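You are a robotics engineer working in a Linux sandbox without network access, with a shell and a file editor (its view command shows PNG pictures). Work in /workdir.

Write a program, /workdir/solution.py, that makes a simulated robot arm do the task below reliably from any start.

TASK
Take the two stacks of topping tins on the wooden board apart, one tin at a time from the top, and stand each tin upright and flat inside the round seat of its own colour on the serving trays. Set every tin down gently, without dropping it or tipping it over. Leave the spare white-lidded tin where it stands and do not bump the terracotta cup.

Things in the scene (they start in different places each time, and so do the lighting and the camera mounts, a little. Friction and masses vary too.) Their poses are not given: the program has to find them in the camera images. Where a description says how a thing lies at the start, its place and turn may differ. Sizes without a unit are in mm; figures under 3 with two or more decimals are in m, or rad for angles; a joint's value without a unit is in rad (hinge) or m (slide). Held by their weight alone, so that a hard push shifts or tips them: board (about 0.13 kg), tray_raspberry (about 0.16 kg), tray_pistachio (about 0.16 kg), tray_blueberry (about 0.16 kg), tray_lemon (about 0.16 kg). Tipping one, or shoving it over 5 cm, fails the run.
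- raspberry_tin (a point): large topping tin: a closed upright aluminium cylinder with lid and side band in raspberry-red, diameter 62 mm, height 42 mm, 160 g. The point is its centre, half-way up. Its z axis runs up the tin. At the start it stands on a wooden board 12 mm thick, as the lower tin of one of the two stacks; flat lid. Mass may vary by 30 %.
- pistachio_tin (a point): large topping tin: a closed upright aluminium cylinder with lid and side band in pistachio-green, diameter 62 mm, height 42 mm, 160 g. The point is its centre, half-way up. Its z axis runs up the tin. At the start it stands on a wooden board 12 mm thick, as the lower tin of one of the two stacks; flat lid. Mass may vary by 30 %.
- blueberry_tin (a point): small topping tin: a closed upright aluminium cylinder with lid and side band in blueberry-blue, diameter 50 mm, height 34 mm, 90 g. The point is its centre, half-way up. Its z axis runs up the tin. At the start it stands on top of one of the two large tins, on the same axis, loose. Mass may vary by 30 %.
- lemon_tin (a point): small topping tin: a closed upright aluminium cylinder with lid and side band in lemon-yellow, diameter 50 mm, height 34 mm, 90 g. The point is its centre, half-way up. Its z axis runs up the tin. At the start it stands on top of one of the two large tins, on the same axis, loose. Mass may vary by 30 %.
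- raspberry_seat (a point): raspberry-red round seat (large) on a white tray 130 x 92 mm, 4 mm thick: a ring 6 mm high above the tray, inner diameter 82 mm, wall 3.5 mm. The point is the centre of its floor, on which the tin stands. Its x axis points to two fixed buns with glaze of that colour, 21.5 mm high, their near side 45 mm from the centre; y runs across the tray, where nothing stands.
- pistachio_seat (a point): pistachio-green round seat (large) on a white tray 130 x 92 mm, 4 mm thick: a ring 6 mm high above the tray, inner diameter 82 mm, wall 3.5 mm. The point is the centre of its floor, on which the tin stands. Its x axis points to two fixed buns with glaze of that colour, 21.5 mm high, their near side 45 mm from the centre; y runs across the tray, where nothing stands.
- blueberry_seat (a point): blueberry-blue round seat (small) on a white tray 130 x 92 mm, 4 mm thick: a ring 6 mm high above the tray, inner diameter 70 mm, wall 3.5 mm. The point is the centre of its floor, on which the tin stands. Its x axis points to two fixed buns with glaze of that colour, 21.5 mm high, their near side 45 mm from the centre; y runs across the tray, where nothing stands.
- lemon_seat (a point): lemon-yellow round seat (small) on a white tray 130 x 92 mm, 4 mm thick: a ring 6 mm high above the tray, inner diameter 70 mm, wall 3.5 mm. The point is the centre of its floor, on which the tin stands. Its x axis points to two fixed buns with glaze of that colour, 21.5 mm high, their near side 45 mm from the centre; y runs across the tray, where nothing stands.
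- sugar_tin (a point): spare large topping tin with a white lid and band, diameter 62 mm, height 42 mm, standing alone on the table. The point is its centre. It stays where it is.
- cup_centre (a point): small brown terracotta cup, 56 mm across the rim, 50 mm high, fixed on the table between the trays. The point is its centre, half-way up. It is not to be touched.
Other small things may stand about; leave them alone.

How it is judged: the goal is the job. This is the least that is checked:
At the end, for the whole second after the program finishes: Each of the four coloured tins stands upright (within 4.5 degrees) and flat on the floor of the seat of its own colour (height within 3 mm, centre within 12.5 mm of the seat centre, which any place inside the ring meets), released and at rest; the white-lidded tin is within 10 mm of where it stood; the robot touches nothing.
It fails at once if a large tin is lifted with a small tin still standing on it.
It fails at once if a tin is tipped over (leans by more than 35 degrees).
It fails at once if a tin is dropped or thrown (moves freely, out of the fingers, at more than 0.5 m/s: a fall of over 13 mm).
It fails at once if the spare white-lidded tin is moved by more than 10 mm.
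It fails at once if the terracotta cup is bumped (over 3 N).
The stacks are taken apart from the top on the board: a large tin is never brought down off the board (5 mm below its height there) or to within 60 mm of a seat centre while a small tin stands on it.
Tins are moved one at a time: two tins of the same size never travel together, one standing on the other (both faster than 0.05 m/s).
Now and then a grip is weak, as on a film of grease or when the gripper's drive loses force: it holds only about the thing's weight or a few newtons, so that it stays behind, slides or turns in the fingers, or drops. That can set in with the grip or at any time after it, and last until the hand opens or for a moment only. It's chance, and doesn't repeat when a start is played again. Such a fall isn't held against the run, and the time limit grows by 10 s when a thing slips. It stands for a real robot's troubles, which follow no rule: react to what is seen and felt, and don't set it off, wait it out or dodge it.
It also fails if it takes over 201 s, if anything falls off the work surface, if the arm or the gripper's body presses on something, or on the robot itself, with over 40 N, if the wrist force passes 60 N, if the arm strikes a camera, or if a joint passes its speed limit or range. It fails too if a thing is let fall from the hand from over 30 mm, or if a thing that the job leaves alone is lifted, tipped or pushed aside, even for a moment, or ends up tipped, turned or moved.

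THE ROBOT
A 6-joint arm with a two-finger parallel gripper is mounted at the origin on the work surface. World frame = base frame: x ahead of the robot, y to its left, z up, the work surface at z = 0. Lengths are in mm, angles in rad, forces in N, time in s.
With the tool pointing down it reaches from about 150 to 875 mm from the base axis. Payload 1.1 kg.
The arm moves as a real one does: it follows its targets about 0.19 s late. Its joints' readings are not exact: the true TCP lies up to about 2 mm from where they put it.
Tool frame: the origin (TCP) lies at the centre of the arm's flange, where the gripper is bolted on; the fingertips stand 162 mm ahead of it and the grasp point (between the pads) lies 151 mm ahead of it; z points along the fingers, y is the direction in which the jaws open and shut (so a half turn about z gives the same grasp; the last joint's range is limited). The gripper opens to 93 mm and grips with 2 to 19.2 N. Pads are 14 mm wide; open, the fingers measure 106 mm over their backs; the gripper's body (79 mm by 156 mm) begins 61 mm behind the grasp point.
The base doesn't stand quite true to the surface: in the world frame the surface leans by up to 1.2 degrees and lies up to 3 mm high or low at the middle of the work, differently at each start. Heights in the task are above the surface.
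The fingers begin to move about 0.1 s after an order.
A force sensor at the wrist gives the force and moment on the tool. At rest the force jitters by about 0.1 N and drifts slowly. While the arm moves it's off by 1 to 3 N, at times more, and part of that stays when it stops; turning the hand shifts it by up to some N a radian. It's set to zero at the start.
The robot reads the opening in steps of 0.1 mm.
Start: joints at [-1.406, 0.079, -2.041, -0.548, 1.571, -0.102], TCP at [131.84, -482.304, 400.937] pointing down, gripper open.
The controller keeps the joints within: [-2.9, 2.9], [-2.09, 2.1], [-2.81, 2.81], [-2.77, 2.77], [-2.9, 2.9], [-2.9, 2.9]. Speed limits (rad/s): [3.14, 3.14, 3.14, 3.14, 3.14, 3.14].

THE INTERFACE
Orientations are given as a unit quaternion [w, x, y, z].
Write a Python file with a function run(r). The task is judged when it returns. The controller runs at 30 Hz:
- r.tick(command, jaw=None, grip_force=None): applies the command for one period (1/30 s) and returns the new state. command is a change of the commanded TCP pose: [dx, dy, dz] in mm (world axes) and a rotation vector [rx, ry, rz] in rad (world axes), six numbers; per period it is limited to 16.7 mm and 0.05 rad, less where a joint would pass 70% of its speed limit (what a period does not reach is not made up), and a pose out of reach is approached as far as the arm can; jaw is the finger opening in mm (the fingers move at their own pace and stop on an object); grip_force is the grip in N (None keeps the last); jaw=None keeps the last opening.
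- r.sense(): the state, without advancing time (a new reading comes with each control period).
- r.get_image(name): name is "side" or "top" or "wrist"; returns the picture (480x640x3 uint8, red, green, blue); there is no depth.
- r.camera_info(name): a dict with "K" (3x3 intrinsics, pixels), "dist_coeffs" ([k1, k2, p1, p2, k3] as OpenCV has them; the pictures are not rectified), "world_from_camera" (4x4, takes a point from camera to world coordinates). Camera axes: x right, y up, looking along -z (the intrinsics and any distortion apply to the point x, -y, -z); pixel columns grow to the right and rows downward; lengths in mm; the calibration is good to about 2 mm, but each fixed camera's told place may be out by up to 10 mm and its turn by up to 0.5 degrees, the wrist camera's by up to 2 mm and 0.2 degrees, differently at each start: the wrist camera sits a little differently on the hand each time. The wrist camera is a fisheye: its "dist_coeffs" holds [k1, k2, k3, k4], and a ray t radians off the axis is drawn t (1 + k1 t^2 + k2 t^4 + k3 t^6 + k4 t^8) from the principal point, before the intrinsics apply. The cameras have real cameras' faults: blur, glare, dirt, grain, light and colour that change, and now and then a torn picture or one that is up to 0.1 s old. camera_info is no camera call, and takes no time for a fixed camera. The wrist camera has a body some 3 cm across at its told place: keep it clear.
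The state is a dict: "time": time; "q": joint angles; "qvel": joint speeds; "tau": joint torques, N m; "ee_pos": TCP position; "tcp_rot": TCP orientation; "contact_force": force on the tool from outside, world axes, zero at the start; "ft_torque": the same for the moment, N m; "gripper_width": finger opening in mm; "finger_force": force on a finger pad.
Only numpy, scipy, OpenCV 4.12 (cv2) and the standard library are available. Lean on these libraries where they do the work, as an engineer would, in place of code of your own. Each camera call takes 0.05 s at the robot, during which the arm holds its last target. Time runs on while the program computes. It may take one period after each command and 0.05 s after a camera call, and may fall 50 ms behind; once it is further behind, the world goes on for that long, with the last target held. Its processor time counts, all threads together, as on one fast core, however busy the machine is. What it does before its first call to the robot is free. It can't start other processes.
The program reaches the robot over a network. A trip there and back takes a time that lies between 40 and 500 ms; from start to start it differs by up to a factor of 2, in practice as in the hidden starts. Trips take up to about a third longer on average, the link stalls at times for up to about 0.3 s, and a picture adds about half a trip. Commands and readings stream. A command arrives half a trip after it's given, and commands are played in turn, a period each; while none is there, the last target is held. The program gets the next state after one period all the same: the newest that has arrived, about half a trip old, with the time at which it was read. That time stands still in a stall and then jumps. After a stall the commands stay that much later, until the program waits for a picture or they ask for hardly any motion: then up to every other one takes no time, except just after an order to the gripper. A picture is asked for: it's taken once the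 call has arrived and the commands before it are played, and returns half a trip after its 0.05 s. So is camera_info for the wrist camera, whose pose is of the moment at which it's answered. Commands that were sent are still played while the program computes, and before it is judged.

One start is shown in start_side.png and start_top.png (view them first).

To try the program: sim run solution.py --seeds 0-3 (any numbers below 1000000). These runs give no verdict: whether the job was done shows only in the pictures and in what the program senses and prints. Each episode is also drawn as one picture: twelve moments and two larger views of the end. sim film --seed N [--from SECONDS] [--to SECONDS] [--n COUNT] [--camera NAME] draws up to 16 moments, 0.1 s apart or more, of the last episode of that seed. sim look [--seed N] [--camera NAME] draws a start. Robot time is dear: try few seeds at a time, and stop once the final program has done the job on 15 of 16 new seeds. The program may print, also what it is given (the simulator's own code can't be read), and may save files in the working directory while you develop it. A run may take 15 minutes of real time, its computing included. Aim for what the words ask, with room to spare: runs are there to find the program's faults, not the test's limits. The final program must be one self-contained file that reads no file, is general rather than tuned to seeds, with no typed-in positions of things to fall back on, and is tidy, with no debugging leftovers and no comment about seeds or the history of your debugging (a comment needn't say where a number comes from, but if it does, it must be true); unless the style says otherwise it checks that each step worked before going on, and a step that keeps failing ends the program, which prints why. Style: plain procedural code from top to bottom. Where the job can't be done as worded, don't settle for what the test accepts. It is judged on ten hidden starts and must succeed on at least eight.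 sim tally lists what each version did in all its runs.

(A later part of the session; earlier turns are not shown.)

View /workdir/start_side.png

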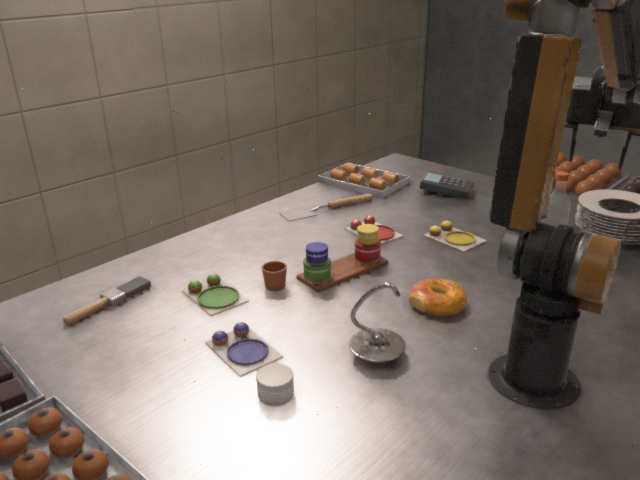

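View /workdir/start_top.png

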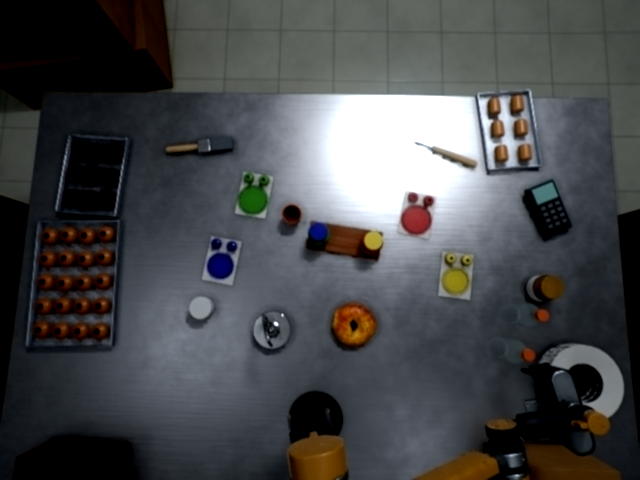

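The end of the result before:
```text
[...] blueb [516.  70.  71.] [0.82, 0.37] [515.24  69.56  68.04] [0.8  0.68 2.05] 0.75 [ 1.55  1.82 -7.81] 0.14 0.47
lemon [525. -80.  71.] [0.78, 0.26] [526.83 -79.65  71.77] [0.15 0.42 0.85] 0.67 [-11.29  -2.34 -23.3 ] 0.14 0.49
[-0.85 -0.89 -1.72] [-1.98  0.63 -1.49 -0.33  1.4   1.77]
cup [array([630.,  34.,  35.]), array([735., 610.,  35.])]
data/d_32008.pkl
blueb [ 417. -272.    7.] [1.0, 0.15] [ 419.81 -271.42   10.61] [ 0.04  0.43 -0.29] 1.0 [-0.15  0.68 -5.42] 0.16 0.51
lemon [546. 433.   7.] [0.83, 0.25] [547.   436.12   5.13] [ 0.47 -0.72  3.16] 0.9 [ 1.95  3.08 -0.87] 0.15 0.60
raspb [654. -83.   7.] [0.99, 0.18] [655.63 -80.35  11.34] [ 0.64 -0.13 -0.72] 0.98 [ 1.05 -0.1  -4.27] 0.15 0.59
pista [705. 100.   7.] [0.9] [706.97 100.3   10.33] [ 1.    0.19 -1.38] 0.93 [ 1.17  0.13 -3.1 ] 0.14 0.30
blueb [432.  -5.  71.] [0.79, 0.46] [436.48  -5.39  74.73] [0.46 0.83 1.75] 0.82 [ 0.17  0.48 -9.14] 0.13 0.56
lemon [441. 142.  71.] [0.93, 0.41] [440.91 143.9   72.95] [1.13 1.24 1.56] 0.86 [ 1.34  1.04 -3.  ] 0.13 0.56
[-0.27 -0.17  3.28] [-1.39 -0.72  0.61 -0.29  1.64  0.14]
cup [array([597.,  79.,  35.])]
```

```bash
cd /workdir; cat > dev/c_motion.py <<'E'

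# ---------------------------------------------------------------- motion

def tool_rotation(state):
    return Rotation.from_quat(state["tcp_rot"], scalar_first=True)


def pointing_down(axis=UP, yaw=0.0):
    """Tool orientation with the fingers against `axis`; at yaw 0 the jaws open along world y."""
    lean = Rotation.align_vectors([axis], [UP])[0]
    return lean * Rotation.from_euler("z", yaw) * Rotation.from_euler("x", np.pi)


def connect(r):
    """The arm's book-keeping: commanded pose, newest state and the wrist camera's mount."""
    info = r.camera_info("wrist")
    state = r.sense()
    tcp, rot = np.array(state["ee_pos"]), tool_rotation(state)
    pose = np.array(info["world_from_camera"])
    camera = {"K": np.array(info["K"], float), "distortion": np.array(info["dist_coeffs"], float),
              "eye": rot.inv().apply(pose[:3, 3] - tcp), "axes": rot.as_matrix().T @ pose[:3, :3]}
    return {"r": r, "tcp": tcp, "rot": rot, "state": state, "camera": camera, "held_width": None}


def step(arm, tcp=None, rot=None, jaw=None):
    """Command a pose for one period and return the newest state."""
    tcp = arm["tcp"] if tcp is None else tcp
    rot = arm["rot"] if rot is None else rot
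    change = np.r_[tcp - arm["tcp"], (rot * arm["rot"].inv()).as_rotvec()]
    arm.update(tcp=tcp, rot=rot, state=arm["r"].tick(change, jaw=jaw, grip_force=GRIP_FORCE))
    return arm["state"]


def wait(arm, seconds):
    """Hold the target until readings spanning this time have come in; return them."""
    states = [step(arm)]
    while states[-1]["time"] < states[0]["time"] + seconds:
        states.append(step(arm))
    return states


def settle(arm):
    """Wait until the arm is read to be at rest at its target."""
    start = arm["state"]["time"]
    while arm["state"]["time"] < start + 2.5:
        state = step(arm)
        if (np.linalg.norm(state["ee_pos"] - arm["tcp"]) < 2.0
                and (tool_rotation(state) * arm["rot"].inv()).magnitude() < 0.01
                and np.abs(state["qvel"]).max() < 0.012):
            return
    arm.update(tcp=np.array(state["ee_pos"]), rot=tool_rotation(state))


def follow(arm, path, rot, speed, stop=None):
    """Move smoothly along a line of points; False if `stop(state)` ended the move early."""
    path = np.vstack([arm["tcp"], path])
    run = np.append(0, np.cumsum(np.linalg.norm(np.diff(path, axis=0), axis=1) + 1e-9))
    first = arm["rot"]
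    turn = (rot * first.inv()).as_rotvec()
    seconds = max(run[-1] / speed, np.linalg.norm(turn) / TURN_SPEED) + 0.35 + run[-1] / speed / 4
    shares = (1 - np.cos(np.linspace(0, np.pi, int(30 * seconds) + 1)[1:])) / 2
    for share in shares:
        tcp = np.array([np.interp(share * run[-1], run, path[:, k]) for k in range(3)])
        state = step(arm, tcp, Rotation.from_rotvec(share * turn) * first)
        if stop and stop(state):
            return False
    return True


def take_view(arm):
    settle(arm)
    image = arm["r"].get_image("wrist")
    state = arm["state"] = arm["r"].sense()
    return make_view(image, arm["camera"], np.array(state["ee_pos"]), tool_rotation(state),
                     state["gripper_width"])


def view_from(arm, eye):
    """A picture with the hand pointing down and the camera at this place."""
    rot = pointing_down()
    follow(arm, eye - rot.apply(arm["camera"]["eye"]), rot, TRAVEL_SPEED)
    return take_view(arm)

E
cat > dev/log.py <<'E'

import pickle as _pk, time as _tm
np.set_printoptions(precision=2,suppress=True,linewidth=170)
_run=run; _mv=make_view; _LOG={'views':[],'states':[]}
def make_view(image,camera,tcp,rot,opening):
    _LOG['views'].append((image,camera,tcp,rot.as_quat(),opening,_LOG['states'][-1][0] if _LOG['states'] else 0)); return _mv(image,camera,tcp,rot,opening)
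_st=step
def step(arm,tcp=None,rot=None,jaw=None):
    s=_st(arm,tcp,rot,jaw); _LOG['states'].append(np.r_[s['time'],arm['tcp'],s['ee_pos'],s['contact_force'],s['gripper_width'],s['finger_force'],s['ft_torque']]); return s
def run(r):
    tag=int(r.camera_info('top')['world_from_camera'][0][3]*100); print('tag',tag)
    try: _run(r)
    finally: _pk.dump(_LOG,open('data/l_%d.pkl'%tag,'wb'))
E
cat > dev/e1.py <<'E'
GRIP_FORCE=14.;TURN_SPEED=.7;TRAVEL_SPEED=330
def run(r):
    arm=connect(r)
    follow(arm,arm['tcp']+[0,0,100],arm['rot'],300)
    O=[view_from(arm,np.array([590,y,560])) for y in (-270,0,270)]
    B={}
    for k,c,size,z in [('s'+c,c,RING[c],7) for c in RING]+[(c,c,TIN[c],71) for c in SMALL]:
        B[k]=max([fit_cylinder(O,c,cylinder(p,size)) for p in find_discs(O,c,size[0],z,2)],key=lambda b:b['match']); print(k,B[k]['centre'],B[k]['match'])
    R=pointing_down()
    for c in SMALL:
        for L in LARGE:
            g=cylinder(B[c]['centre']-[0,0,38],TIN[L]); g=fit_cylinder(O,L,g,lift=.1)
            if g['match']>B.get(L,{'match':0})['match']: B[L]=g
    for c in SMALL+LARGE:
        S=B['s'+c]; v=view_from(arm,S['centre']+[0,0,300]); S=fit_cylinder([v],c,S,lift=.3)
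        T=B[c]; H=T['height']
        v=view_from(arm,T['centre']+[37,16,H/2+200]); print('free',fit_cylinder([v],c,T)['centre']); T=fit_cylinder([v],c,T,lift=.3); print(c,T['centre'],T['match'],S['centre'])
        tip=13 if c in SMALL else 17
        g=T['centre']+[0,0,162+tip-H/2]
        follow(arm,g+[0,0,50],R,150); follow(arm,g,R,80); settle(arm)
        v=take_view(arm); print('pre',fit_cylinder([v],c,T)['centre']-T['centre'])
        step(arm,jaw=2*T['radius']+10); wait(arm,.4); step(arm,jaw=2*T['radius']-10); wait(arm,1.2)
        print('grip',arm['state']['time'],arm['state']['gripper_width'],arm['state']['finger_force'],arm['state']['contact_force'])
        follow(arm,g+[0,0,60],R,120); v=take_view(arm); f=fit_cylinder([v],c,{**T,'centre':T['centre']+[0,0,60]}); print('held',f['centre']-arm['state']['ee_pos'],f['match'],arm['state']['contact_force'])
        p=S['centre']+[0,0,-3+tip+162]
        follow(arm,[p[0],p[1],g[2]+60],R,200); v=take_view(arm)
        follow(arm,p+[0,0,8],R,80); v=take_view(arm)
        f0=np.mean([s['contact_force'] for s in wait(arm,.2)],0)
        while arm['tcp'][2]>p[2]-9:
            s=step(arm,arm['tcp']-[0,0,.15])
            if s['contact_force'][2]-f0[2]>2.: print('touch',s['time'],s['ee_pos']-p); break
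        wait(arm,.7); print('pressed',arm['state']['contact_force']-f0,arm['state']['ee_pos']-p)
        step(arm,jaw=2*T['radius']+12); wait(arm,.7)
        follow(arm,p+[0,0,60],R,120); step(arm,jaw=93); take_view(arm)
        follow(arm,p+[0,0,130],R,200)
        for d in ([0,0,290],[0,-170,290],[0,170,290]): view_from(arm,S['centre']+d)
E
cat dev/a_head.py dev/b_vision.py dev/c_motion.py dev/e1.py dev/log.py > dev/x.py; time sim run dev/x.py --seeds 11,23
```

```text
seed 11: ran (138.48 s, 1.0 s of it while the program computed)
  peaks (forces smoothed over 0.04 s; joint_speed as a share of its limit): {'wrist_N': 10.85, 'joint_speed': 0.23}
  printed:
    tag 31599
    sblueberry [ 577.11 -277.78    8.95] 1.0
    slemon [695.15 -59.22   5.67] 0.9635416666666666
    sraspberry [496.45 284.17  -0.52] 0.9050632911392406
    spistachio [630.95 144.03   1.11] 0.96875
    blueberry [514.67  69.19  68.82] 0.8385416666666666
    lemon [526.04 -80.39  73.01] 0.8489583333333334
    free [516.3   71.25  60.52]
    blueberry [518.03  71.93  68.72] 0.796875 [ 577.48 -276.97    8.89]
    pre [-2.66 -0.56 -7.59]
    grip 22.0583 49.621 13.994427770376205 [ 0.4  -0.14  0.21]
    held [  -5.06   -1.91 -169.38] 0.7777777777777778 [ 0.16  0.19 -0.77]
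    touch 33.8417 [ 0.27 -0.35 -0.45]
    pressed [-1.83  1.12  9.86] [ 1.01 -0.76 -0.49]
    free [526.66 -78.03  62.54]
    lemon [528.57 -77.27  72.88] 0.796875 [696.85 -58.16   5.64]
    pre [-10.69  -3.22 -21.68]
    grip 54.4083 49.621 13.995561003684998 [0.2  0.34 0.08]
    held [  -5.83   -2.6  -173.85] 0.9574468085106383 [ 0.11 -0.04 -1.34]
    touch 64.0667 [ 0.12 -0.23  5.23]
    pressed [-5.12  0.71 10.26] [ 0.89 -0.34  5.17]
    free [526.98 -78.39  24.53]
    raspberry [528.5  -77.85  34.81] 0.9375 [498.42 285.97  -0.53]
    pre [-1.45 -0.16 -9.54]
    grip 85.75 61.776 13.99098515510559 [0.26 0.08 0.21]
    held [  -3.29   -1.86 -170.43] 0.5416666666666666 [ 0.12 -0.28 -1.38]
    touch 95.2667 [ 0.2  -0.14  7.69]
    pressed [-1.99 -1.15 11.1 ] [1.06 0.24 7.64]
    free [516.6   70.88  23.96]
    pistachio [517.67  71.48  30.69] 0.96875 [632.84 145.43   1.1 ]
    pre [-1.27 -0.23 -6.62]
    grip 116.6583 61.776 13.97587850689888 [0.15 0.07 0.5 ]
    held [  -6.96   -1.56 -172.39] 0.40816326530612246 [ 0.17  0.09 -0.7 ]
    touch 125.5333 [ 0.27 -0.17  5.19]
    pressed [0.12 0.74 2.92] [ 0.24 -0.16  2.5 ]
seed 23: ran (137.86 s, 0.95 s of it while the program computed)
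  peaks (forces smoothed over 0.04 s; joint_speed as a share of its limit): {'wrist_N': 8.75, 'joint_speed': 0.26}
  printed:
    tag 31425
    sblueberry [534.69 221.87   9.74] 0.9775280898876404
    slemon [ 666.13 -243.45   15.66] 0.9316770186335404
    sraspberry [ 458.17 -390.6    19.87] 0.9140625
    spistachio [612.7  354.83   5.55] 0.9140625
    blueberry [ 417.77 -113.58   80.14] 0.9791666666666666
    lemon [473.1   25.26  76.9 ] 0.875
    free [ 417.55 -111.87   69.73]
    blueberry [ 419.56 -111.09   80.01] 0.796875 [536.53 223.3    9.7 ]
    pre [ -4.72  -1.66 -12.27]
    grip 19.8417 49.621 13.993666917085648 [-0.8   0.83  0.05]
    held [  -4.36   -2.24 -171.1 ] 0.8478260869565217 [-0.61  0.81 -0.73]
    touch 29.975 [ 0.24 -0.16  4.51]
    pressed [-1.89 -0.54  9.21] [0.97 0.07 4.45]
    free [475.14  26.62  70.87]
    lemon [476.47  27.25  76.84] 0.796875 [ 668.11 -243.05   15.62]
    pre [-3.86 -1.47 -8.49]
    grip 51.625 49.621 13.994302153587341 [-0.7   0.61  0.29]
    held [  -3.7    -2.2  -167.38] 0.8666666666666667 [-0.63  0.71 -0.97]
    touch 61.9583 [-0.05 -0.17  2.18]
    pressed [-3.51  1.58  7.55] [ 0.4  -0.36  2.14]
    free [475.36  26.38  31.9 ]
    raspberry [476.34  26.97  38.77] 0.953125 [ 457.26 -389.72   19.78]
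    pre [-2.88 -1.22 -7.7 ]
    grip 82.9 61.776 13.990887254476547 [-0.54  0.93 -0.23]
    held [  -2.79   -1.49 -166.55] 0.9375 [-0.48  0.52 -1.82]
    touch 93.875 [-0.02 -0.16 -1.78]
    pressed [-1.33  1.56  9.03] [ 0.54 -0.7  -1.78]
    free [ 418.15 -112.13   33.62]
    pistachio [ 419.5  -111.66   41.98] 0.9375 [615.04 356.     5.54]
    pre [ -3.65  -1.12 -10.26]
    grip 115.9417 61.776 13.98751974105835 [-0.69  0.63 -0.71]
    held [  -3.36   -2.35 -169.37] 0.7708333333333334 [-0.53  0.37 -1.81]
    touch 125.8417 [ 0.07 -0.2   7.61]
    pressed [-1.6  -0.69  7.89] [0.68 0.08 7.57]
seed 11 drawn, picture: /workdir/pics/film_6_11.png
seed 23 drawn, picture: /workdir/pics/film_6_23.png
2 run

real	9m56.365s
user	0m0.079s
sys	0m0.049s
```

```bash
cd /workdir; cat > dev/show2.py <<'E'
import pickle,sys,cv2,numpy as np
L=pickle.load(open(f'data/l_{sys.argv[1]}.pkl','rb')); idx=eval(sys.argv[2]); n=int(sys.argv[3]) if len(sys.argv)>3 else 3
I=[]
for i in idx:
    v=L['views'][i]; im=v[0][...,::-1].copy(); cv2.putText(im,'%d t=%.1f %s'%(i,v[5],np.round(v[2])),(5,470),0,.6,(255,255,255),2); I.append(im)
while len(I)%n: I.append(I[0]*0)
m=np.vstack([np.hstack(I[k:k+n]) for k in range(0,len(I),n)])
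if n>3: m=cv2.resize(m,None,fx=3/n,fy=3/n,interpolation=cv2.INTER_AREA)
cv2.imwrite(sys.argv[4] if len(sys.argv)>4 else 'z.png',m)
E
python3 dev/show2.py 31599 "[4,5,6,7,8,9,10,11,12,36,37,38]"; python3 dev/show2.py 31425 "[16,18,19,20,21,22,26,28,29,30,31,32]" 3 z2.png
python3 - <<'E'
import pickle,numpy as np
np.set_printoptions(precision=2,suppress=True,linewidth=170)
S=np.array(pickle.load(open('/workdir/data/l_31599.pkl','rb'))['states'])
for a,b in[(20.6,21.8),(33,35.2),(124.8,126.8)]:
    print(S[(S[:,0]>a)&(S[:,0]<b)][::2][:,[0,3,6,7,8,9,10,11,12,13]])
E
```

View /workdir/z.png

View /workdir/z2.png

```text
[[ 20.62 226.72 227.69   0.4   -0.28   0.3   93.09   0.     0.    -0.01]
 [ 20.69 226.72 227.69   0.4   -0.16   0.18  93.09   0.     0.02  -0.01]
 [ 20.75 226.72 227.69   0.44  -0.16   0.18  89.66   0.    -0.    -0.01]
 [ 20.82 226.72 227.69   0.22  -0.22   0.19  72.5    0.     0.01   0.  ]
 [ 20.89 226.72 227.69   0.35  -0.2    0.15  63.06   0.    -0.    -0.01]
 [ 20.95 226.72 227.69   0.36  -0.13   0.21  60.92   0.     0.01  -0.02]
 [ 21.02 226.72 227.69   0.25  -0.19   0.23  60.2    0.     0.02   0.01]
 [ 21.09 226.72 227.69   0.41  -0.17   0.22  60.06   0.     0.01  -0.02]
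 [ 21.16 226.72 227.69   0.42  -0.08   0.21  60.06   0.     0.02  -0.01]
 [ 21.23 226.72 227.69   0.34  -0.26   0.18  60.06   0.     0.01  -0.01]
 [ 21.29 226.72 227.69   0.4    1.65   0.16  49.91   1.15  -0.01  -0.01]
 [ 21.36 226.72 227.69   0.41  -0.1    0.23  49.62  13.99  -0.01  -0.04]
 [ 21.43 226.72 227.69   0.39  -0.1    0.27  49.62  13.99  -0.    -0.02]
 [ 21.5  226.72 227.69   0.4   -0.06   0.28  49.62  13.99  -0.    -0.02]
 [ 21.53 226.72 227.69   0.35  -0.15   0.28  49.62  13.99   0.    -0.01]
 [ 21.62 226.72 227.69   0.36  -0.16   0.24  49.62  13.99  -0.02  -0.04]
 [ 21.68 226.72 227.69   0.35  -0.12   0.26  49.62  13.99  -0.    -0.01]
 [ 21.76 226.72 227.69   0.3   -0.12   0.24  49.62  13.99  -0.    -0.01]]
[[ 33.02 180.04 183.41   0.27   0.    -0.22  49.62  13.99   0.03  -0.02]
 [ 33.1  179.74 183.08   0.1    0.14  -0.3   49.62  13.99   0.    -0.04]
 [ 33.17 179.44 182.78   0.23   0.06  -0.25  49.62  13.99   0.01   0.  ]
 [ 33.23 179.14 182.48   0.16  -0.01  -0.4   49.62  13.99   0.    -0.  ]
 [ 33.3  178.84 182.18   0.19   0.03  -0.56  49.62  13.99   0.02   0.  ]
 [ 33.37 178.54 181.88   0.26   0.05  -0.41  49.62  13.99   0.01  -0.02]
 [ 33.42 178.24 181.62   0.22   0.01  -0.37  49.62  13.99   0.01  -0.  ]
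 [ 33.51 177.94 181.24   0.28   0.02  -0.53  49.62  13.99  -0.    -0.01]
 [ 33.57 177.64 180.98   0.21  -0.07  -0.53  49.62  13.99   0.01  -0.01]
 [ 33.63 177.34 180.68   0.39  -0.11  -0.6   49.62  13.99   0.02  -0.  ]
 [ 33.69 177.04 180.45   0.11   0.25   0.28  49.62  13.99   0.08   0.03]
 [ 33.74 176.74 180.45  -0.03   0.17   0.72  49.62  13.99   0.05   0.04]
 [ 33.84 176.44 180.44  -0.36   0.42   2.46  49.62  13.99   0.15   0.1 ]
 [ 33.9  176.44 180.43  -0.36   0.42   3.54  49.62  13.99   0.19   0.13]
 [ 33.97 176.44 180.42  -0.73   0.69   5.07  49.62  13.99   0.25   0.16]
 [ 34.04 176.44 180.41  -1.09   0.65   6.62  49.62  13.99   0.3    0.21]
 [ 34.1  176.44 180.41  -1.23   0.57   7.31  49.62  13.99   0.34   0.25]
 [ 34.17 176.44 180.41  -1.36   0.73   7.93  49.62  13.99   0.36   0.27]
 [ 34.23 176.44 180.4   -1.43   0.84   8.65  49.62  14.     0.37   0.28]
 [ 34.3  176.44 180.4   -1.56   1.03   9.11  49.62  14.     0.4    0.3 ]
 [ 34.37 176.44 180.4   -1.63   1.04   9.31  49.62  14.     0.4    0.32]
 [ 34.43 176.44 180.4   -1.68   1.21   9.49  49.62  14.     0.42   0.3 ]
 [ 34.49 176.44 180.4   -1.7    1.19   9.47  49.62  14.     0.44   0.29]
 [ 34.57 176.44 180.4   -1.79   1.23   9.45  49.62  14.     0.43   0.34]
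 [ 34.62 176.44 180.4   -1.77   1.16   9.46  49.62  13.99   0.43   0.33]
 [ 34.69 176.44 180.4   -1.89   1.31   9.51  49.62  14.     0.44   0.33]
 [ 34.77 176.44 180.4   -1.76   1.17   9.62  49.62  14.     0.44   0.32]
 [ 34.83 176.44 180.4   -1.81   1.16   9.57  49.62  14.     0.44   0.32]
 [ 34.9  176.44 180.4   -1.76   1.26   9.58  49.62  14.     0.43   0.32]
 [ 34.97 176.44 180.4   -1.78   1.23   9.52  49.62  14.     0.43   0.33]
 [ 35.03 176.44 180.33   0.91  -0.41   2.47  50.05   0.56  -0.03  -0.08]
 [ 35.1  176.44 178.68   0.33   0.13   0.23  58.34   0.     0.01  -0.01]
 [ 35.16 176.44 177.78   0.05   0.11  -0.06  60.92   0.     0.03   0.  ]]
[[124.83 181.5  184.72   0.06   0.06  -0.79  61.78  14.     0.01  -0.  ]
 [124.88 181.2  184.52  -0.07   0.23  -0.61  61.78  14.     0.01  -0.01]
 [124.97 180.9  184.15  -0.03   0.18  -0.58  61.78  14.    -0.    -0.01]
 [125.03 180.6  183.86  -0.02   0.01  -0.78  61.78  14.     0.01  -0.01]
 [125.09 180.3  183.68   0.02   0.07  -0.89  61.78  14.     0.03  -0.01]
 [125.17 180.   183.37   0.02   0.13  -0.69  61.78  14.     0.01   0.  ]
 [125.23 179.7  183.06   0.07   0.14  -0.81  61.78  14.    -0.01   0.  ]
 [125.31 179.4  182.71  -0.02   0.17  -0.66  61.78  14.     0.02  -0.01]
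 [125.37 179.1  182.5   -0.21   0.28   0.27  61.78  14.    -0.01   0.04]
 [125.43 178.8  182.47  -0.14   0.27   0.79  61.78  14.    -0.02   0.03]
 [125.5  178.5  182.37  -0.44   0.46   1.18  61.78  14.     0.     0.05]
 [125.57 178.35 182.22  -0.28   0.63   1.72  61.78  14.     0.03   0.05]
 [125.62 178.35 182.1   -0.25   0.6    2.1   61.78  14.     0.01   0.04]
 [125.7  178.35 181.78  -0.04   0.72   2.36  61.78  14.     0.02  -0.01]
 [125.77 178.35 181.4    0.21   0.8    2.38  61.78  14.     0.03  -0.04]
 [125.83 178.35 180.97   0.22   0.74   2.08  61.78  14.     0.04  -0.03]
 [125.89 178.35 180.59   0.27   0.9    2.04  61.78  14.     0.06  -0.03]
 [125.96 178.35 180.2    0.27   1.01   2.3   61.78  14.     0.05  -0.04]
 [126.03 178.35 179.86   0.32   1.04   2.08  61.78  14.     0.05  -0.05]
 [126.11 178.35 179.69   0.37   0.85   2.15  61.78  14.     0.04  -0.04]
 [126.17 178.35 179.64   0.39   0.79   2.31  61.78  14.     0.05  -0.03]
 [126.23 178.35 179.61   0.3    0.78   2.18  61.78  14.     0.06  -0.03]
 [126.29 178.35 179.6    0.34   0.78   2.27  61.78  14.     0.07  -0.05]
 [126.34 178.35 179.6    0.24   0.82   2.29  61.78  14.     0.04  -0.03]
 [126.44 178.35 179.58   0.41   0.76   2.18  61.78  14.     0.05  -0.04]
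 [126.5  178.35 179.57   0.47   0.81   2.22  61.78  14.     0.05  -0.04]
 [126.57 178.35 179.56   0.39   0.78   2.18  61.78  14.     0.05  -0.04]
 [126.62 178.35 179.56   0.36   0.69   2.15  61.78  14.     0.04  -0.05]
 [126.7  178.35 179.56   0.43   0.8    2.38  61.78  14.     0.06  -0.04]
 [126.78 178.35 179.33   0.21   0.14   0.3   65.06   0.    -0.02  -0.01]]
```

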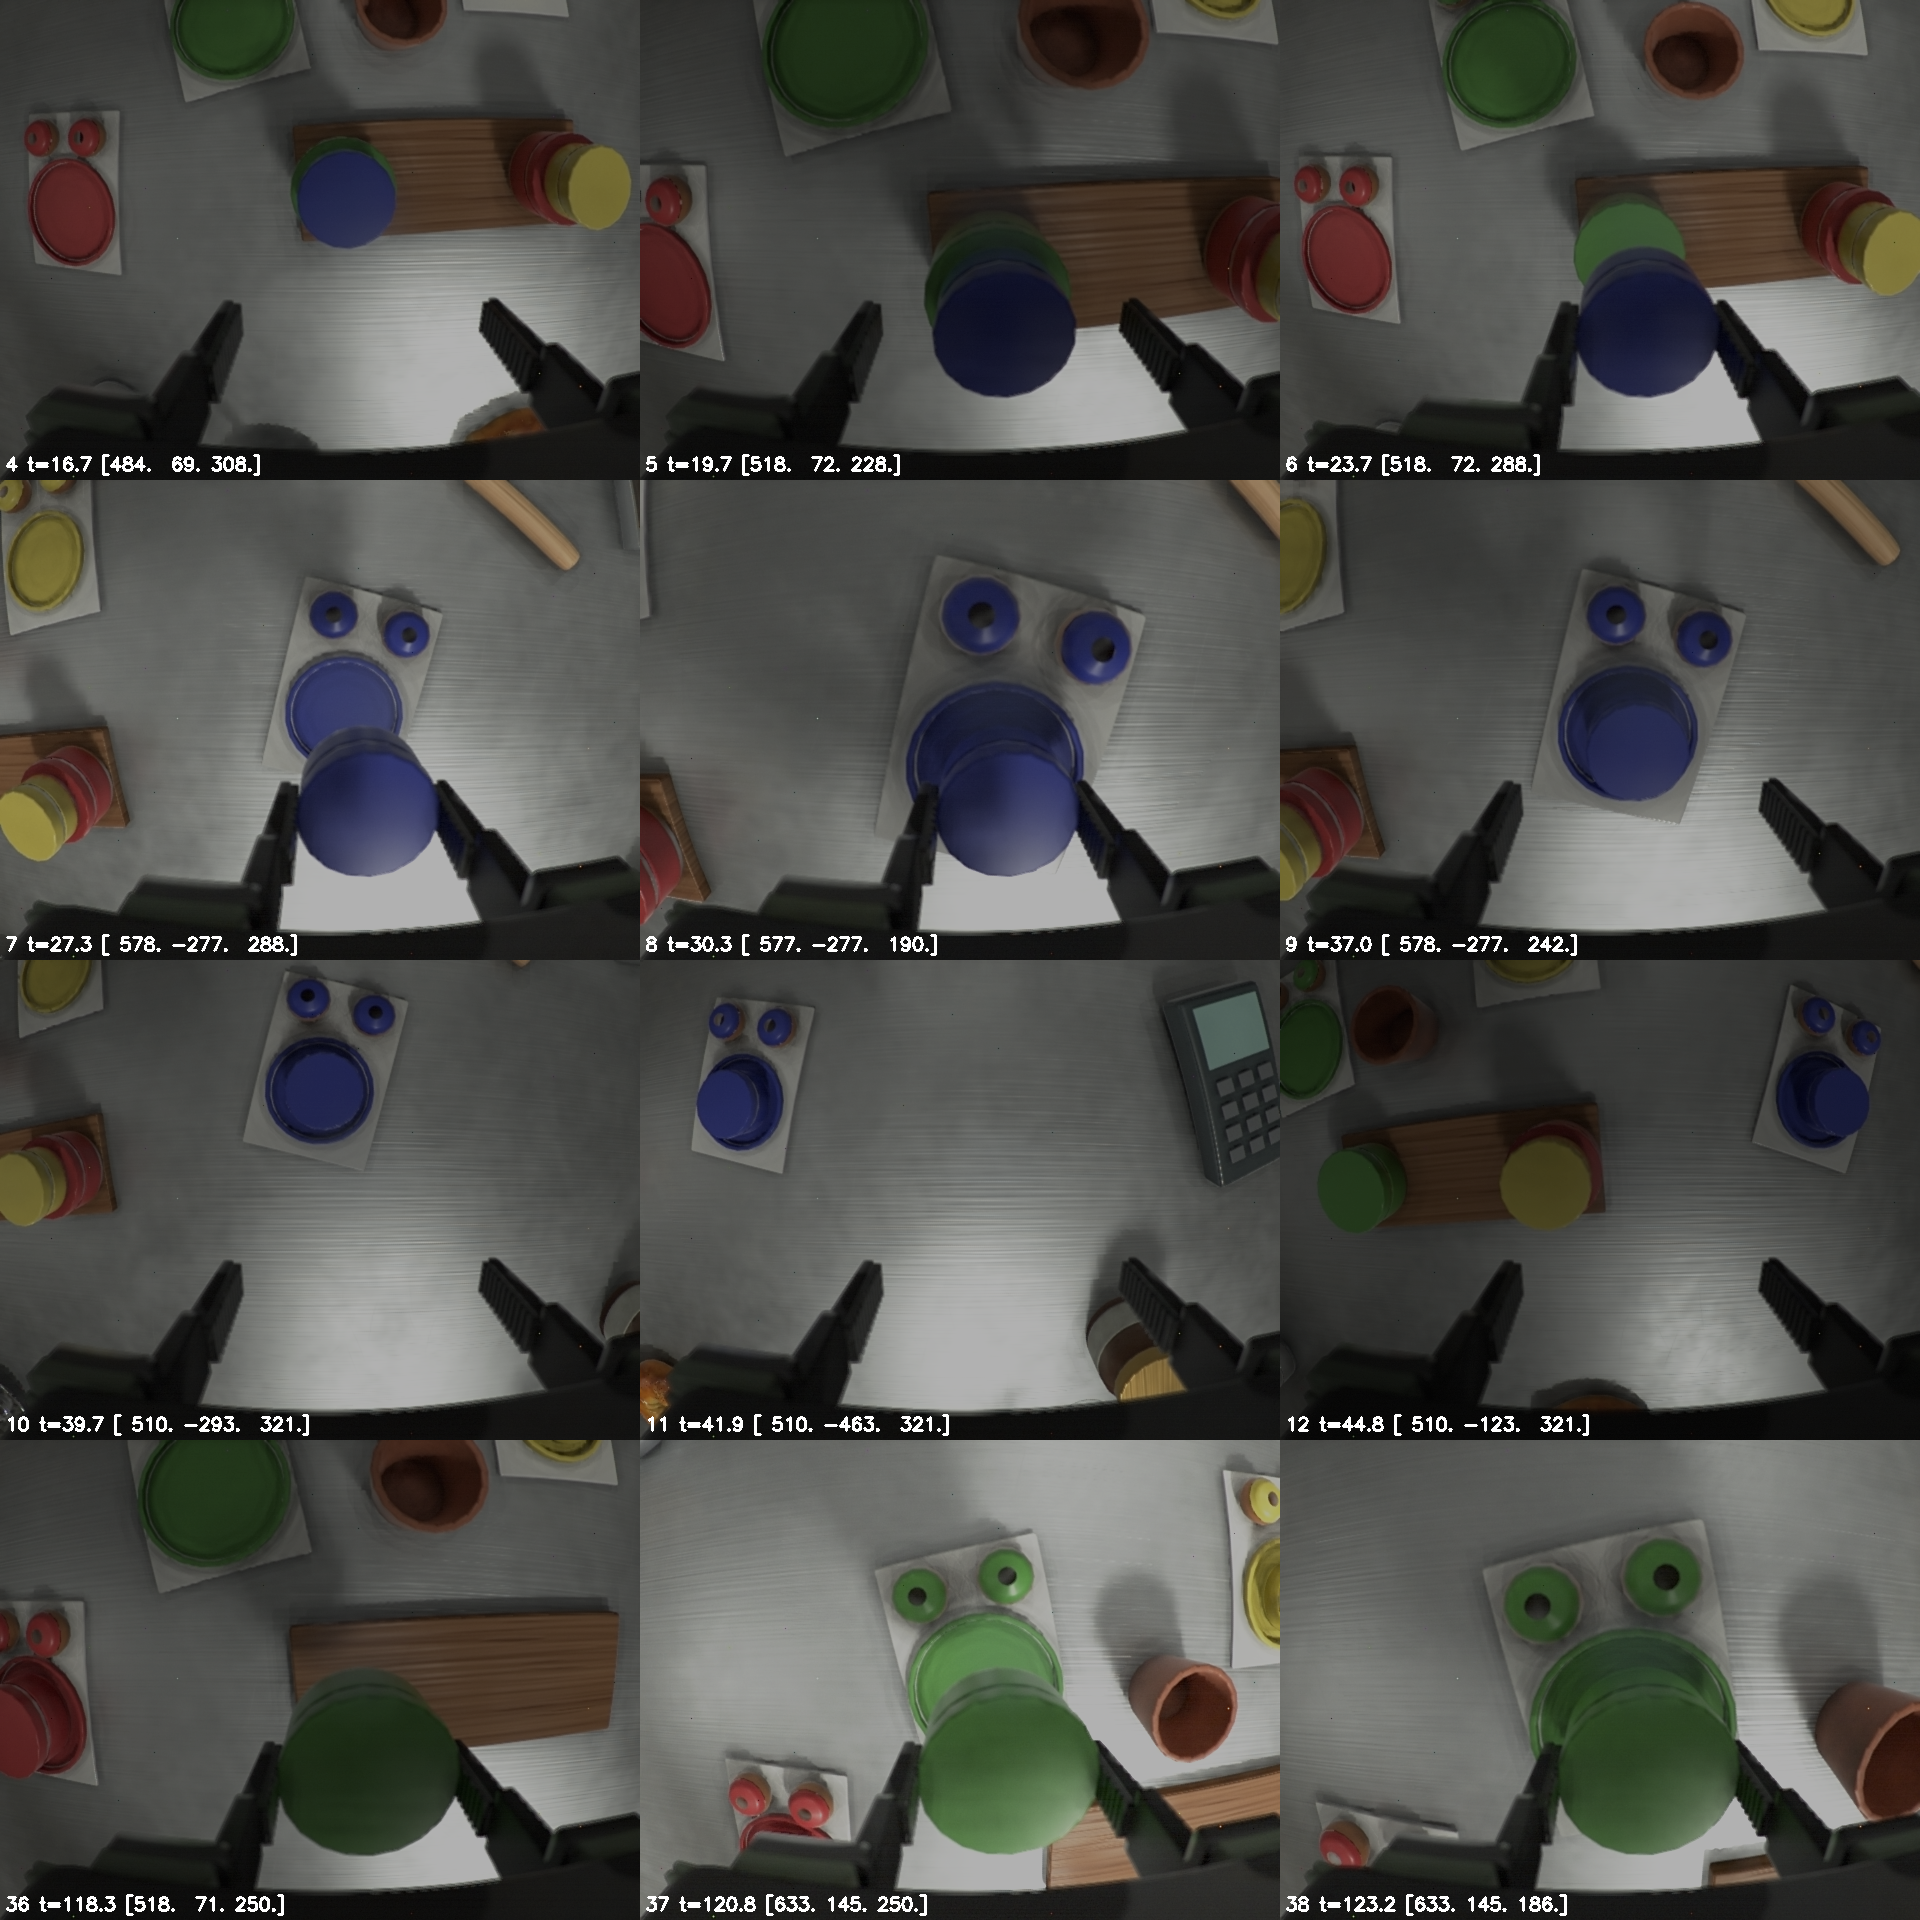

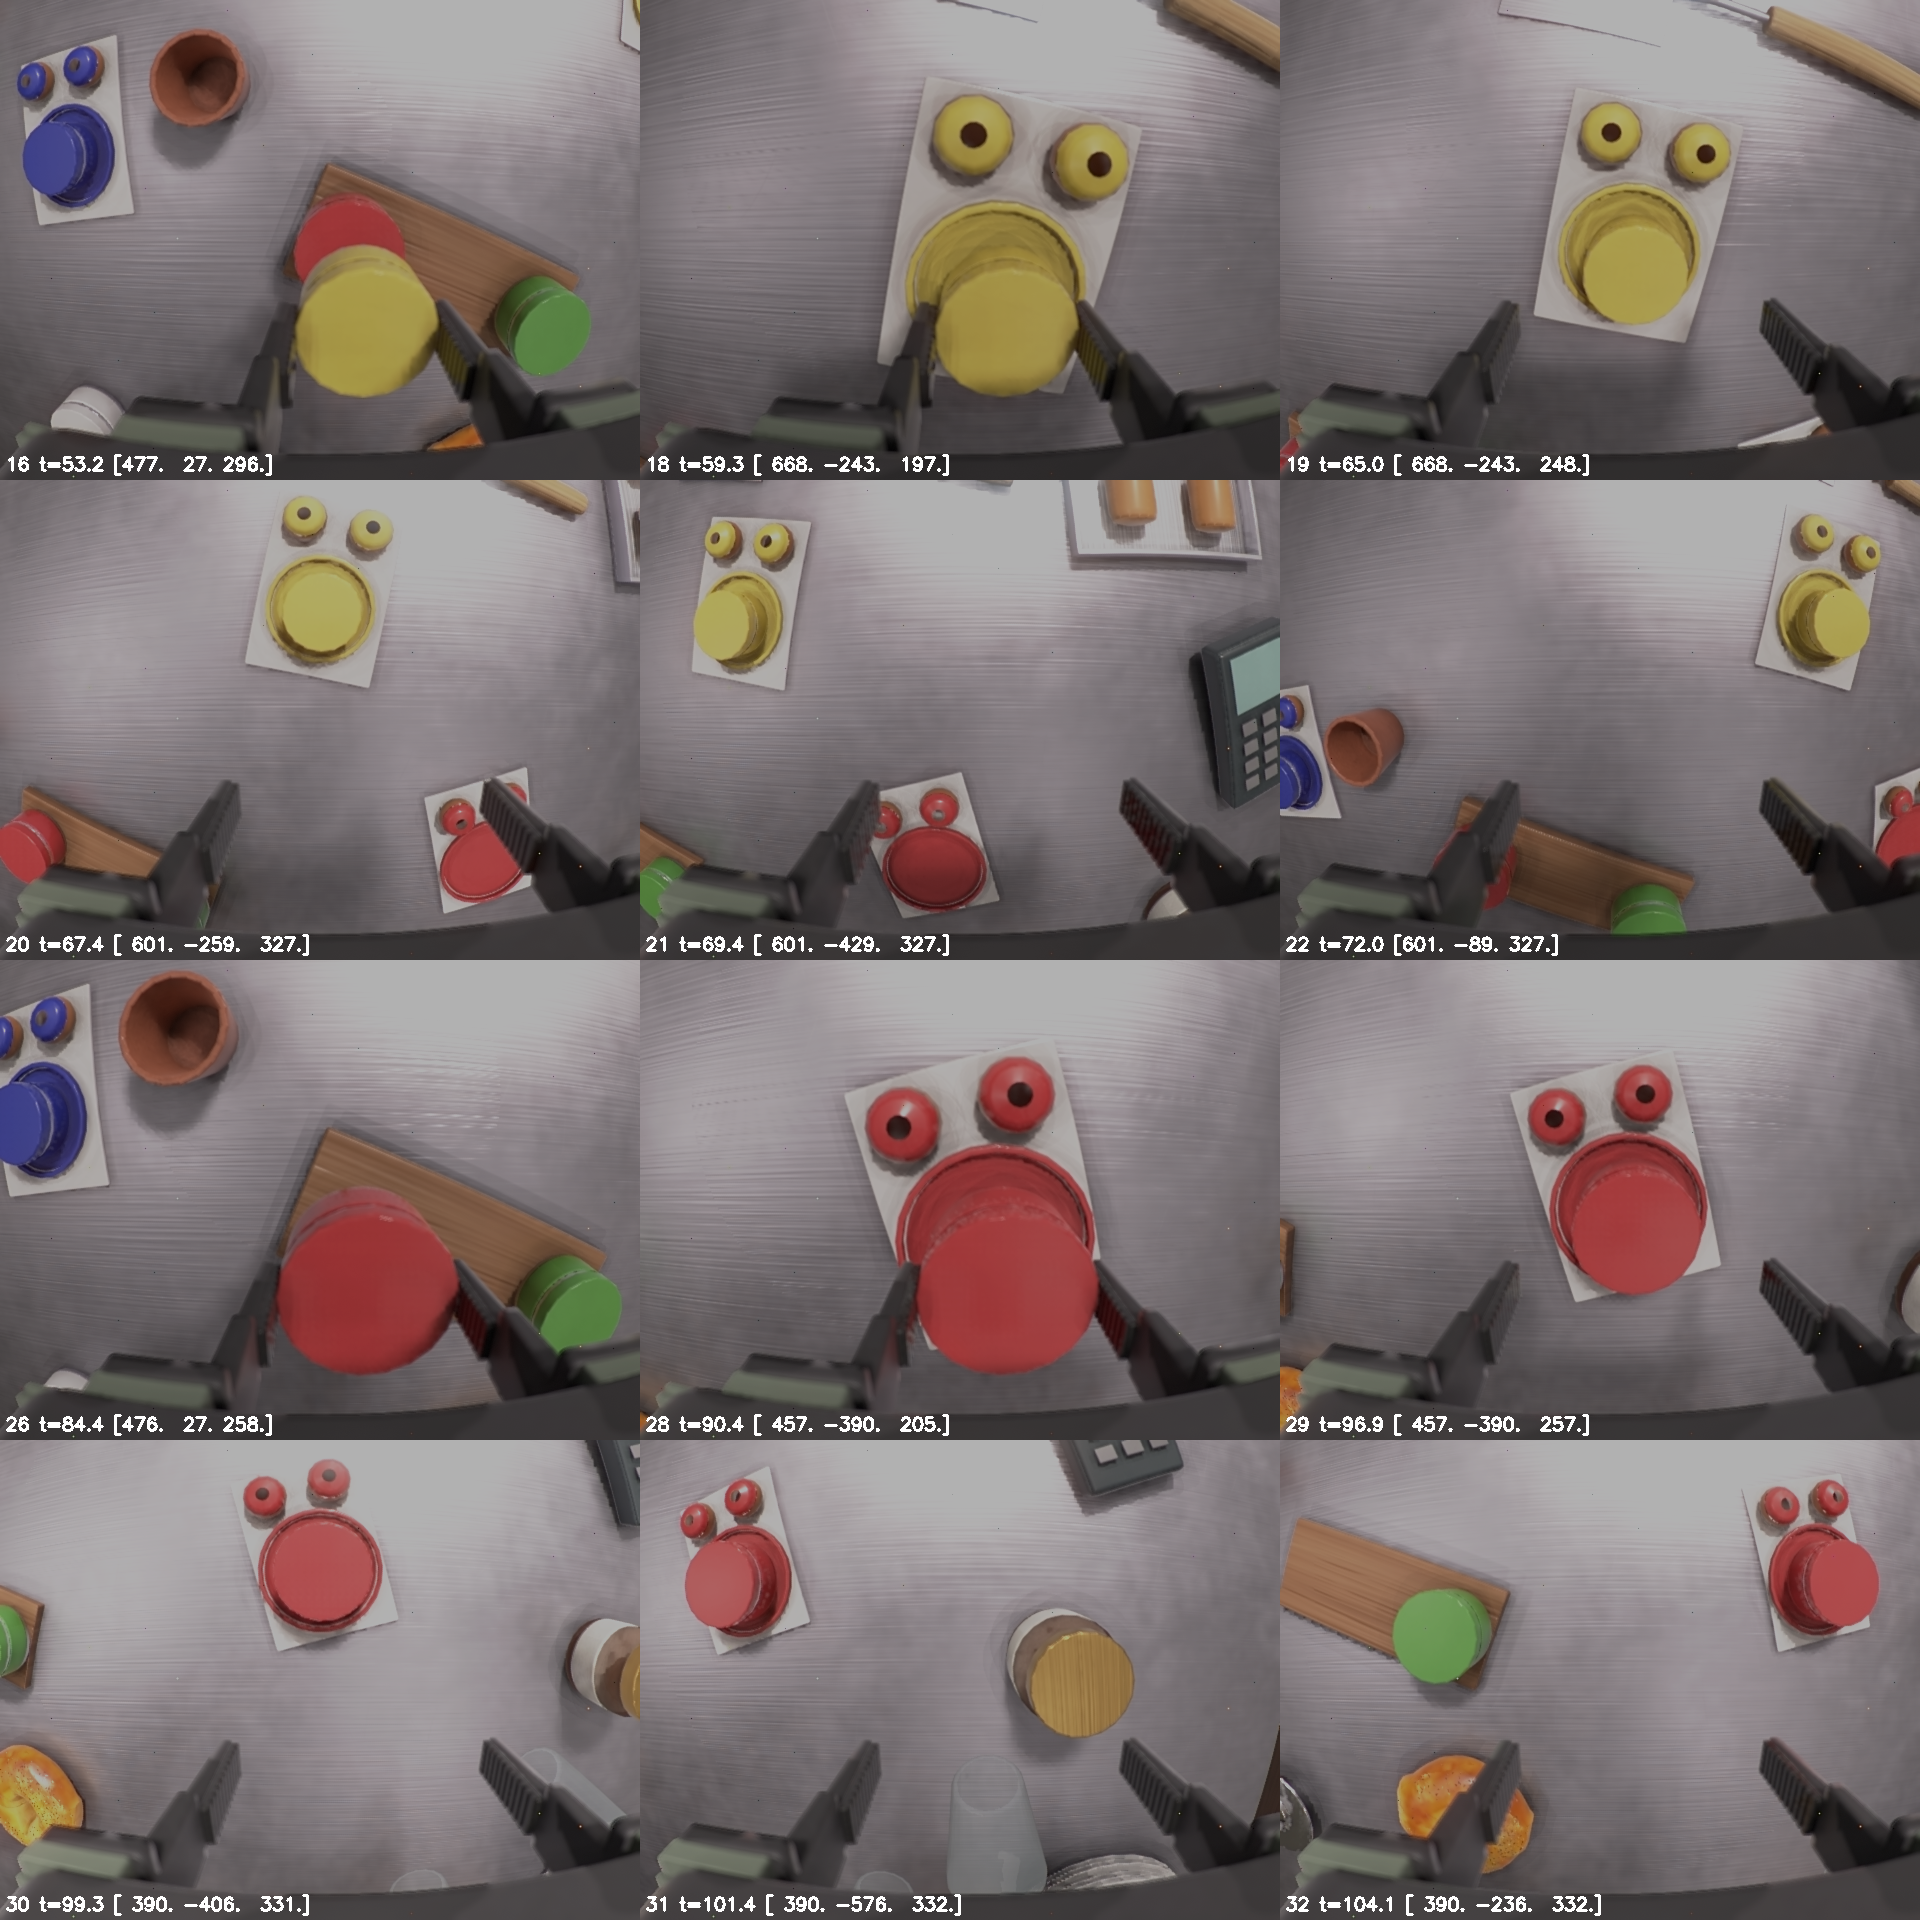

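```bash
cd /workdir; cat > dev/t4.py <<'E'
exec(open('dev/a_head.py').read()+open('dev/b_vision.py').read())
import pickle,glob,time
np.set_printoptions(precision=3,suppress=True,linewidth=170)
for tag in (31599,31425):
    L=pickle.load(open(f'data/l_{tag}.pkl','rb'))['views']
    W=[make_view(v[0],v[1],v[2],Rotation.from_quat(v[3]),v[4]) for v in L]
    O=W[:3]; obs=[]; objs=[]; order=SMALL+LARGE
    B={}
    for k,c,size,z in [('s'+c,c,RING[c],7) for c in RING]+[(c,c,TIN[c],71) for c in SMALL]:
        B[k]=max([fit_cylinder(O,c,cylinder(p,size)) for p in find_discs(O,c,size[0],z,2)],key=lambda b:b['match'])
    for k,b in B.items():
        c=k[1:] if k[0]=='s' else k; j=order.index(c); n=len(objs); objs.append(b['centre'])
        for i,v in enumerate(W[:3+10*j+(2 if k[0]=='s' else 3)]):
            if L[i][4]<90: continue
            f=fit_cylinder([v],c,b,reaches=(8,4))
            p,nn,e,s=trace_outline(v,c,f,3)
            if f['match']>.7 and s>50: obs.append((n,k[0]=='s',v,p-f['centre'],nn,e))
    print(len(obs))
    def res(x,free):
        g=x[:13]*free; out=[]
        for n,seat,v,p,nn,e in obs:
            K=v['K'].copy(); K[0,0]*=1+g[0]/100; K[1,1]*=1+(g[0]+g[12])/100; K[0,2]+=g[1]; K[1,2]+=g[2]
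            w={'K':K,'distortion':v['distortion']+[g[3]/100,0,0,0],'eye':v['eye'],'axes':v['axes']@Rotation.from_rotvec(g[4:7]/57.3).as_matrix()}
            q=p*[1+g[8-seat]/100,1+g[8-seat]/100,1]
            out.append(np.sum((e-project(w,q+objs[n]+x[13+3*n:16+3*n]))*nn,1))
        return np.r_[np.concatenate(out),x[:13]*np.r_[.3,.1,.1,.3,1,1,1,.1,.1,1,1,1,.3]]
    for fr in ([7,8],[4,5,6,7,8],[0,4,5,6,7,8],[3,4,5,6,7,8],[0,1,2,3,4,5,6,7,8,12]):
        free=np.zeros(13); free[fr]=1
        s=least_squares(res,np.zeros(13+3*len(objs)),args=(free,),loss='soft_l1',f_scale=.5,max_nfev=15)
        print(round(s.cost),s.x[:13].round(2),'z',(np.array(objs)[:,2]+s.x[15::3]).round(1))
E
OMP_NUM_THREADS=1 python3 dev/t4.py
```

```text
31
770 [ 0.    0.    0.    0.    0.    0.    0.   -2.07 -7.19  0.    0.    0.   -0.  ] z [ 9.2  6.8  0.8  2.  69.1 71.1]
371 [ 0.    0.    0.    0.    0.35  0.47 -0.33 -1.74 -6.98 -0.   -0.    0.    0.  ] z [ 6.1  6.4  1.4  2.9 70.7 70.7]
366 [-0.29  0.    0.   -0.    0.32  0.46 -0.33 -1.79 -7.07 -0.    0.    0.   -0.  ] z [ 7.7  8.1  2.7  4.2 72.1 71.8]
349 [ 0.    0.    0.   -0.71  0.32  0.46 -0.33 -1.81 -7.1   0.    0.    0.   -0.  ] z [ 7.1  8.1  2.4  4.3 71.6 71.6]
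336 [ 0.34  0.24 -2.59 -1.07  0.66  0.43 -0.36 -1.62 -6.95 -0.    0.    0.   -0.48] z [ 6.1  7.6  1.8  4.  70.6 71. ]
27
733 [ 0.    0.    0.    0.    0.    0.    0.   -1.86 -5.46 -0.   -0.    0.    0.  ] z [ 9.3 14.  15.7  6.8 77.2 76. ]
409 [ 0.    0.    0.    0.    0.42  0.34 -0.3  -1.77 -5.79  0.    0.    0.   -0.  ] z [ 8.6 13.7 13.4  7.1 76.5 76.7]
405 [ 0.25 -0.    0.    0.    0.44  0.33 -0.3  -1.69 -5.64  0.   -0.    0.   -0.  ] z [ 7.5 12.3 12.4  6.2 75.4 75.8]
406 [ 0.    0.    0.   -0.38  0.42  0.34 -0.3  -1.8  -5.93 -0.    0.    0.    0.  ] z [ 8.9 14.3 13.8  7.7 77.  77.1]
343 [ 1.25  8.61 -5.16 -2.52  1.2  -0.83 -0.28 -1.54 -5.58  0.   -0.   -0.   -0.69] z [ 5.7 11.9 11.8  7.3 74.5 75.7]
```

```bash
cd /workdir; cat > dev/t5.py <<'E'
exec(open('dev/a_head.py').read()+open('dev/b_vision.py').read())
import pickle,glob,time
np.set_printoptions(precision=3,suppress=True,linewidth=170)
for tag in (31599,31425):
    L=pickle.load(open(f'data/l_{tag}.pkl','rb'))['views']
    W=[make_view(v[0],v[1],v[2],Rotation.from_quat(v[3]),v[4]) for v in L]
    O=W[:3]; obs=[]; objs=[]; order=SMALL+LARGE
    B={}
    for k,c,size,z in [('s'+c,c,RING[c],7) for c in RING]+[(c,c,TIN[c],71) for c in SMALL]:
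        B[k]=max([fit_cylinder(O,c,cylinder(p,size)) for p in find_discs(O,c,size[0],z,2)],key=lambda b:b['match'])
    B['raspberry']=cylinder(B['lemon']['centre']-[0,0,38],TIN['raspberry']); B['pistachio']=cylinder(B['blueberry']['centre']-[0,0,38],TIN['raspberry'])
    for k,b in B.items():
        c=k[1:] if k[0]=='s' else k; j=order.index(c); n=len(objs); objs.append(b['centre'])
        for i,v in enumerate(W[:3+10*j+(2 if k[0]=='s' else 3)]):
            if L[i][4]<90 or (k in LARGE and i<19): continue
            f=fit_cylinder([v],c,b,reaches=(8,4))
            p,nn,e,s=trace_outline(v,c,f,3)
            if f['match']>.6 and s>50: obs.append((n,0 if k[0]=='s' else 1 if k in SMALL else 2,v,p-f['centre'],nn,e,b))
    def res(x):
        g=x[:13]; out=[]
        for n,t,v,p,nn,e,b in obs:
            w={**v,'axes':v['axes']@Rotation.from_rotvec(g[:3]/57.3).as_matrix()}
            u=p[:,2]/b['height']+.5; dr=g[3+3*t]*u+g[4+3*t]*(1-u)
            q=p*np.c_[1+dr/b['radius'],1+dr/b['radius'],u*0+1]+np.outer(1-u,UP)*g[5+3*t]
            out.append(np.sum((e-project(w,q+objs[n]+x[13+3*n:16+3*n]))*nn,1))
        return np.r_[np.concatenate(out),x[:13]*.3]
    s=least_squares(res,np.zeros(13+3*len(objs)),loss='soft_l1',f_scale=.5,max_nfev=15)
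    print(round(s.cost),s.x[:3].round(2),s.x[3:12].reshape(3,3).round(2),'\n',(np.array(objs)+s.x[13:].reshape(-1,3)).round(1))
E
OMP_NUM_THREADS=1 python3 dev/t5.py; python3 -c "
import pickle,cv2,numpy as np
L=pickle.load(open('data/l_31425.pkl','rb'))['views']
cv2.imwrite('z.png',cv2.resize(np.hstack([L[16][0][220:420,270:610],L[26][0][220:420,270:610]])[...,::-1],None,fx=2.8,fy=2.8,interpolation=cv2.INTER_CUBIC))"
```

View /workdir/z.png

```text
312 [ 0.31  0.45 -0.3 ] [[-0.26 -0.57  3.12]
 [-0.44 -2.18  6.33]
 [-0.33 -1.54  7.06]] 
 [[ 579.2 -274.9    3.8]
 [ 698.3  -56.3    4.2]
 [ 500.2  287.8   -0.4]
 [ 634.5  147.5    1.3]
 [ 518.2   73.1   64.4]
 [ 528.5  -76.1   66.2]
 [ 528.6  -76.5   26.3]
 [ 518.1   72.7   26.2]]
272 [ 0.4   0.33 -0.29] [[-0.33 -0.77  2.96]
 [-0.26 -1.49  5.95]
 [-0.43 -1.15  6.44]] 
 [[ 538.8  224.7    6.4]
 [ 670.  -241.7   11.5]
 [ 459.4 -388.7   12. ]
 [ 617.1  357.2    5.7]
 [ 420.1 -110.4   73.4]
 [ 477.4   27.7   73.2]
 [ 477.4   27.6   34.6]
 [ 420.2 -110.8   36. ]]
```

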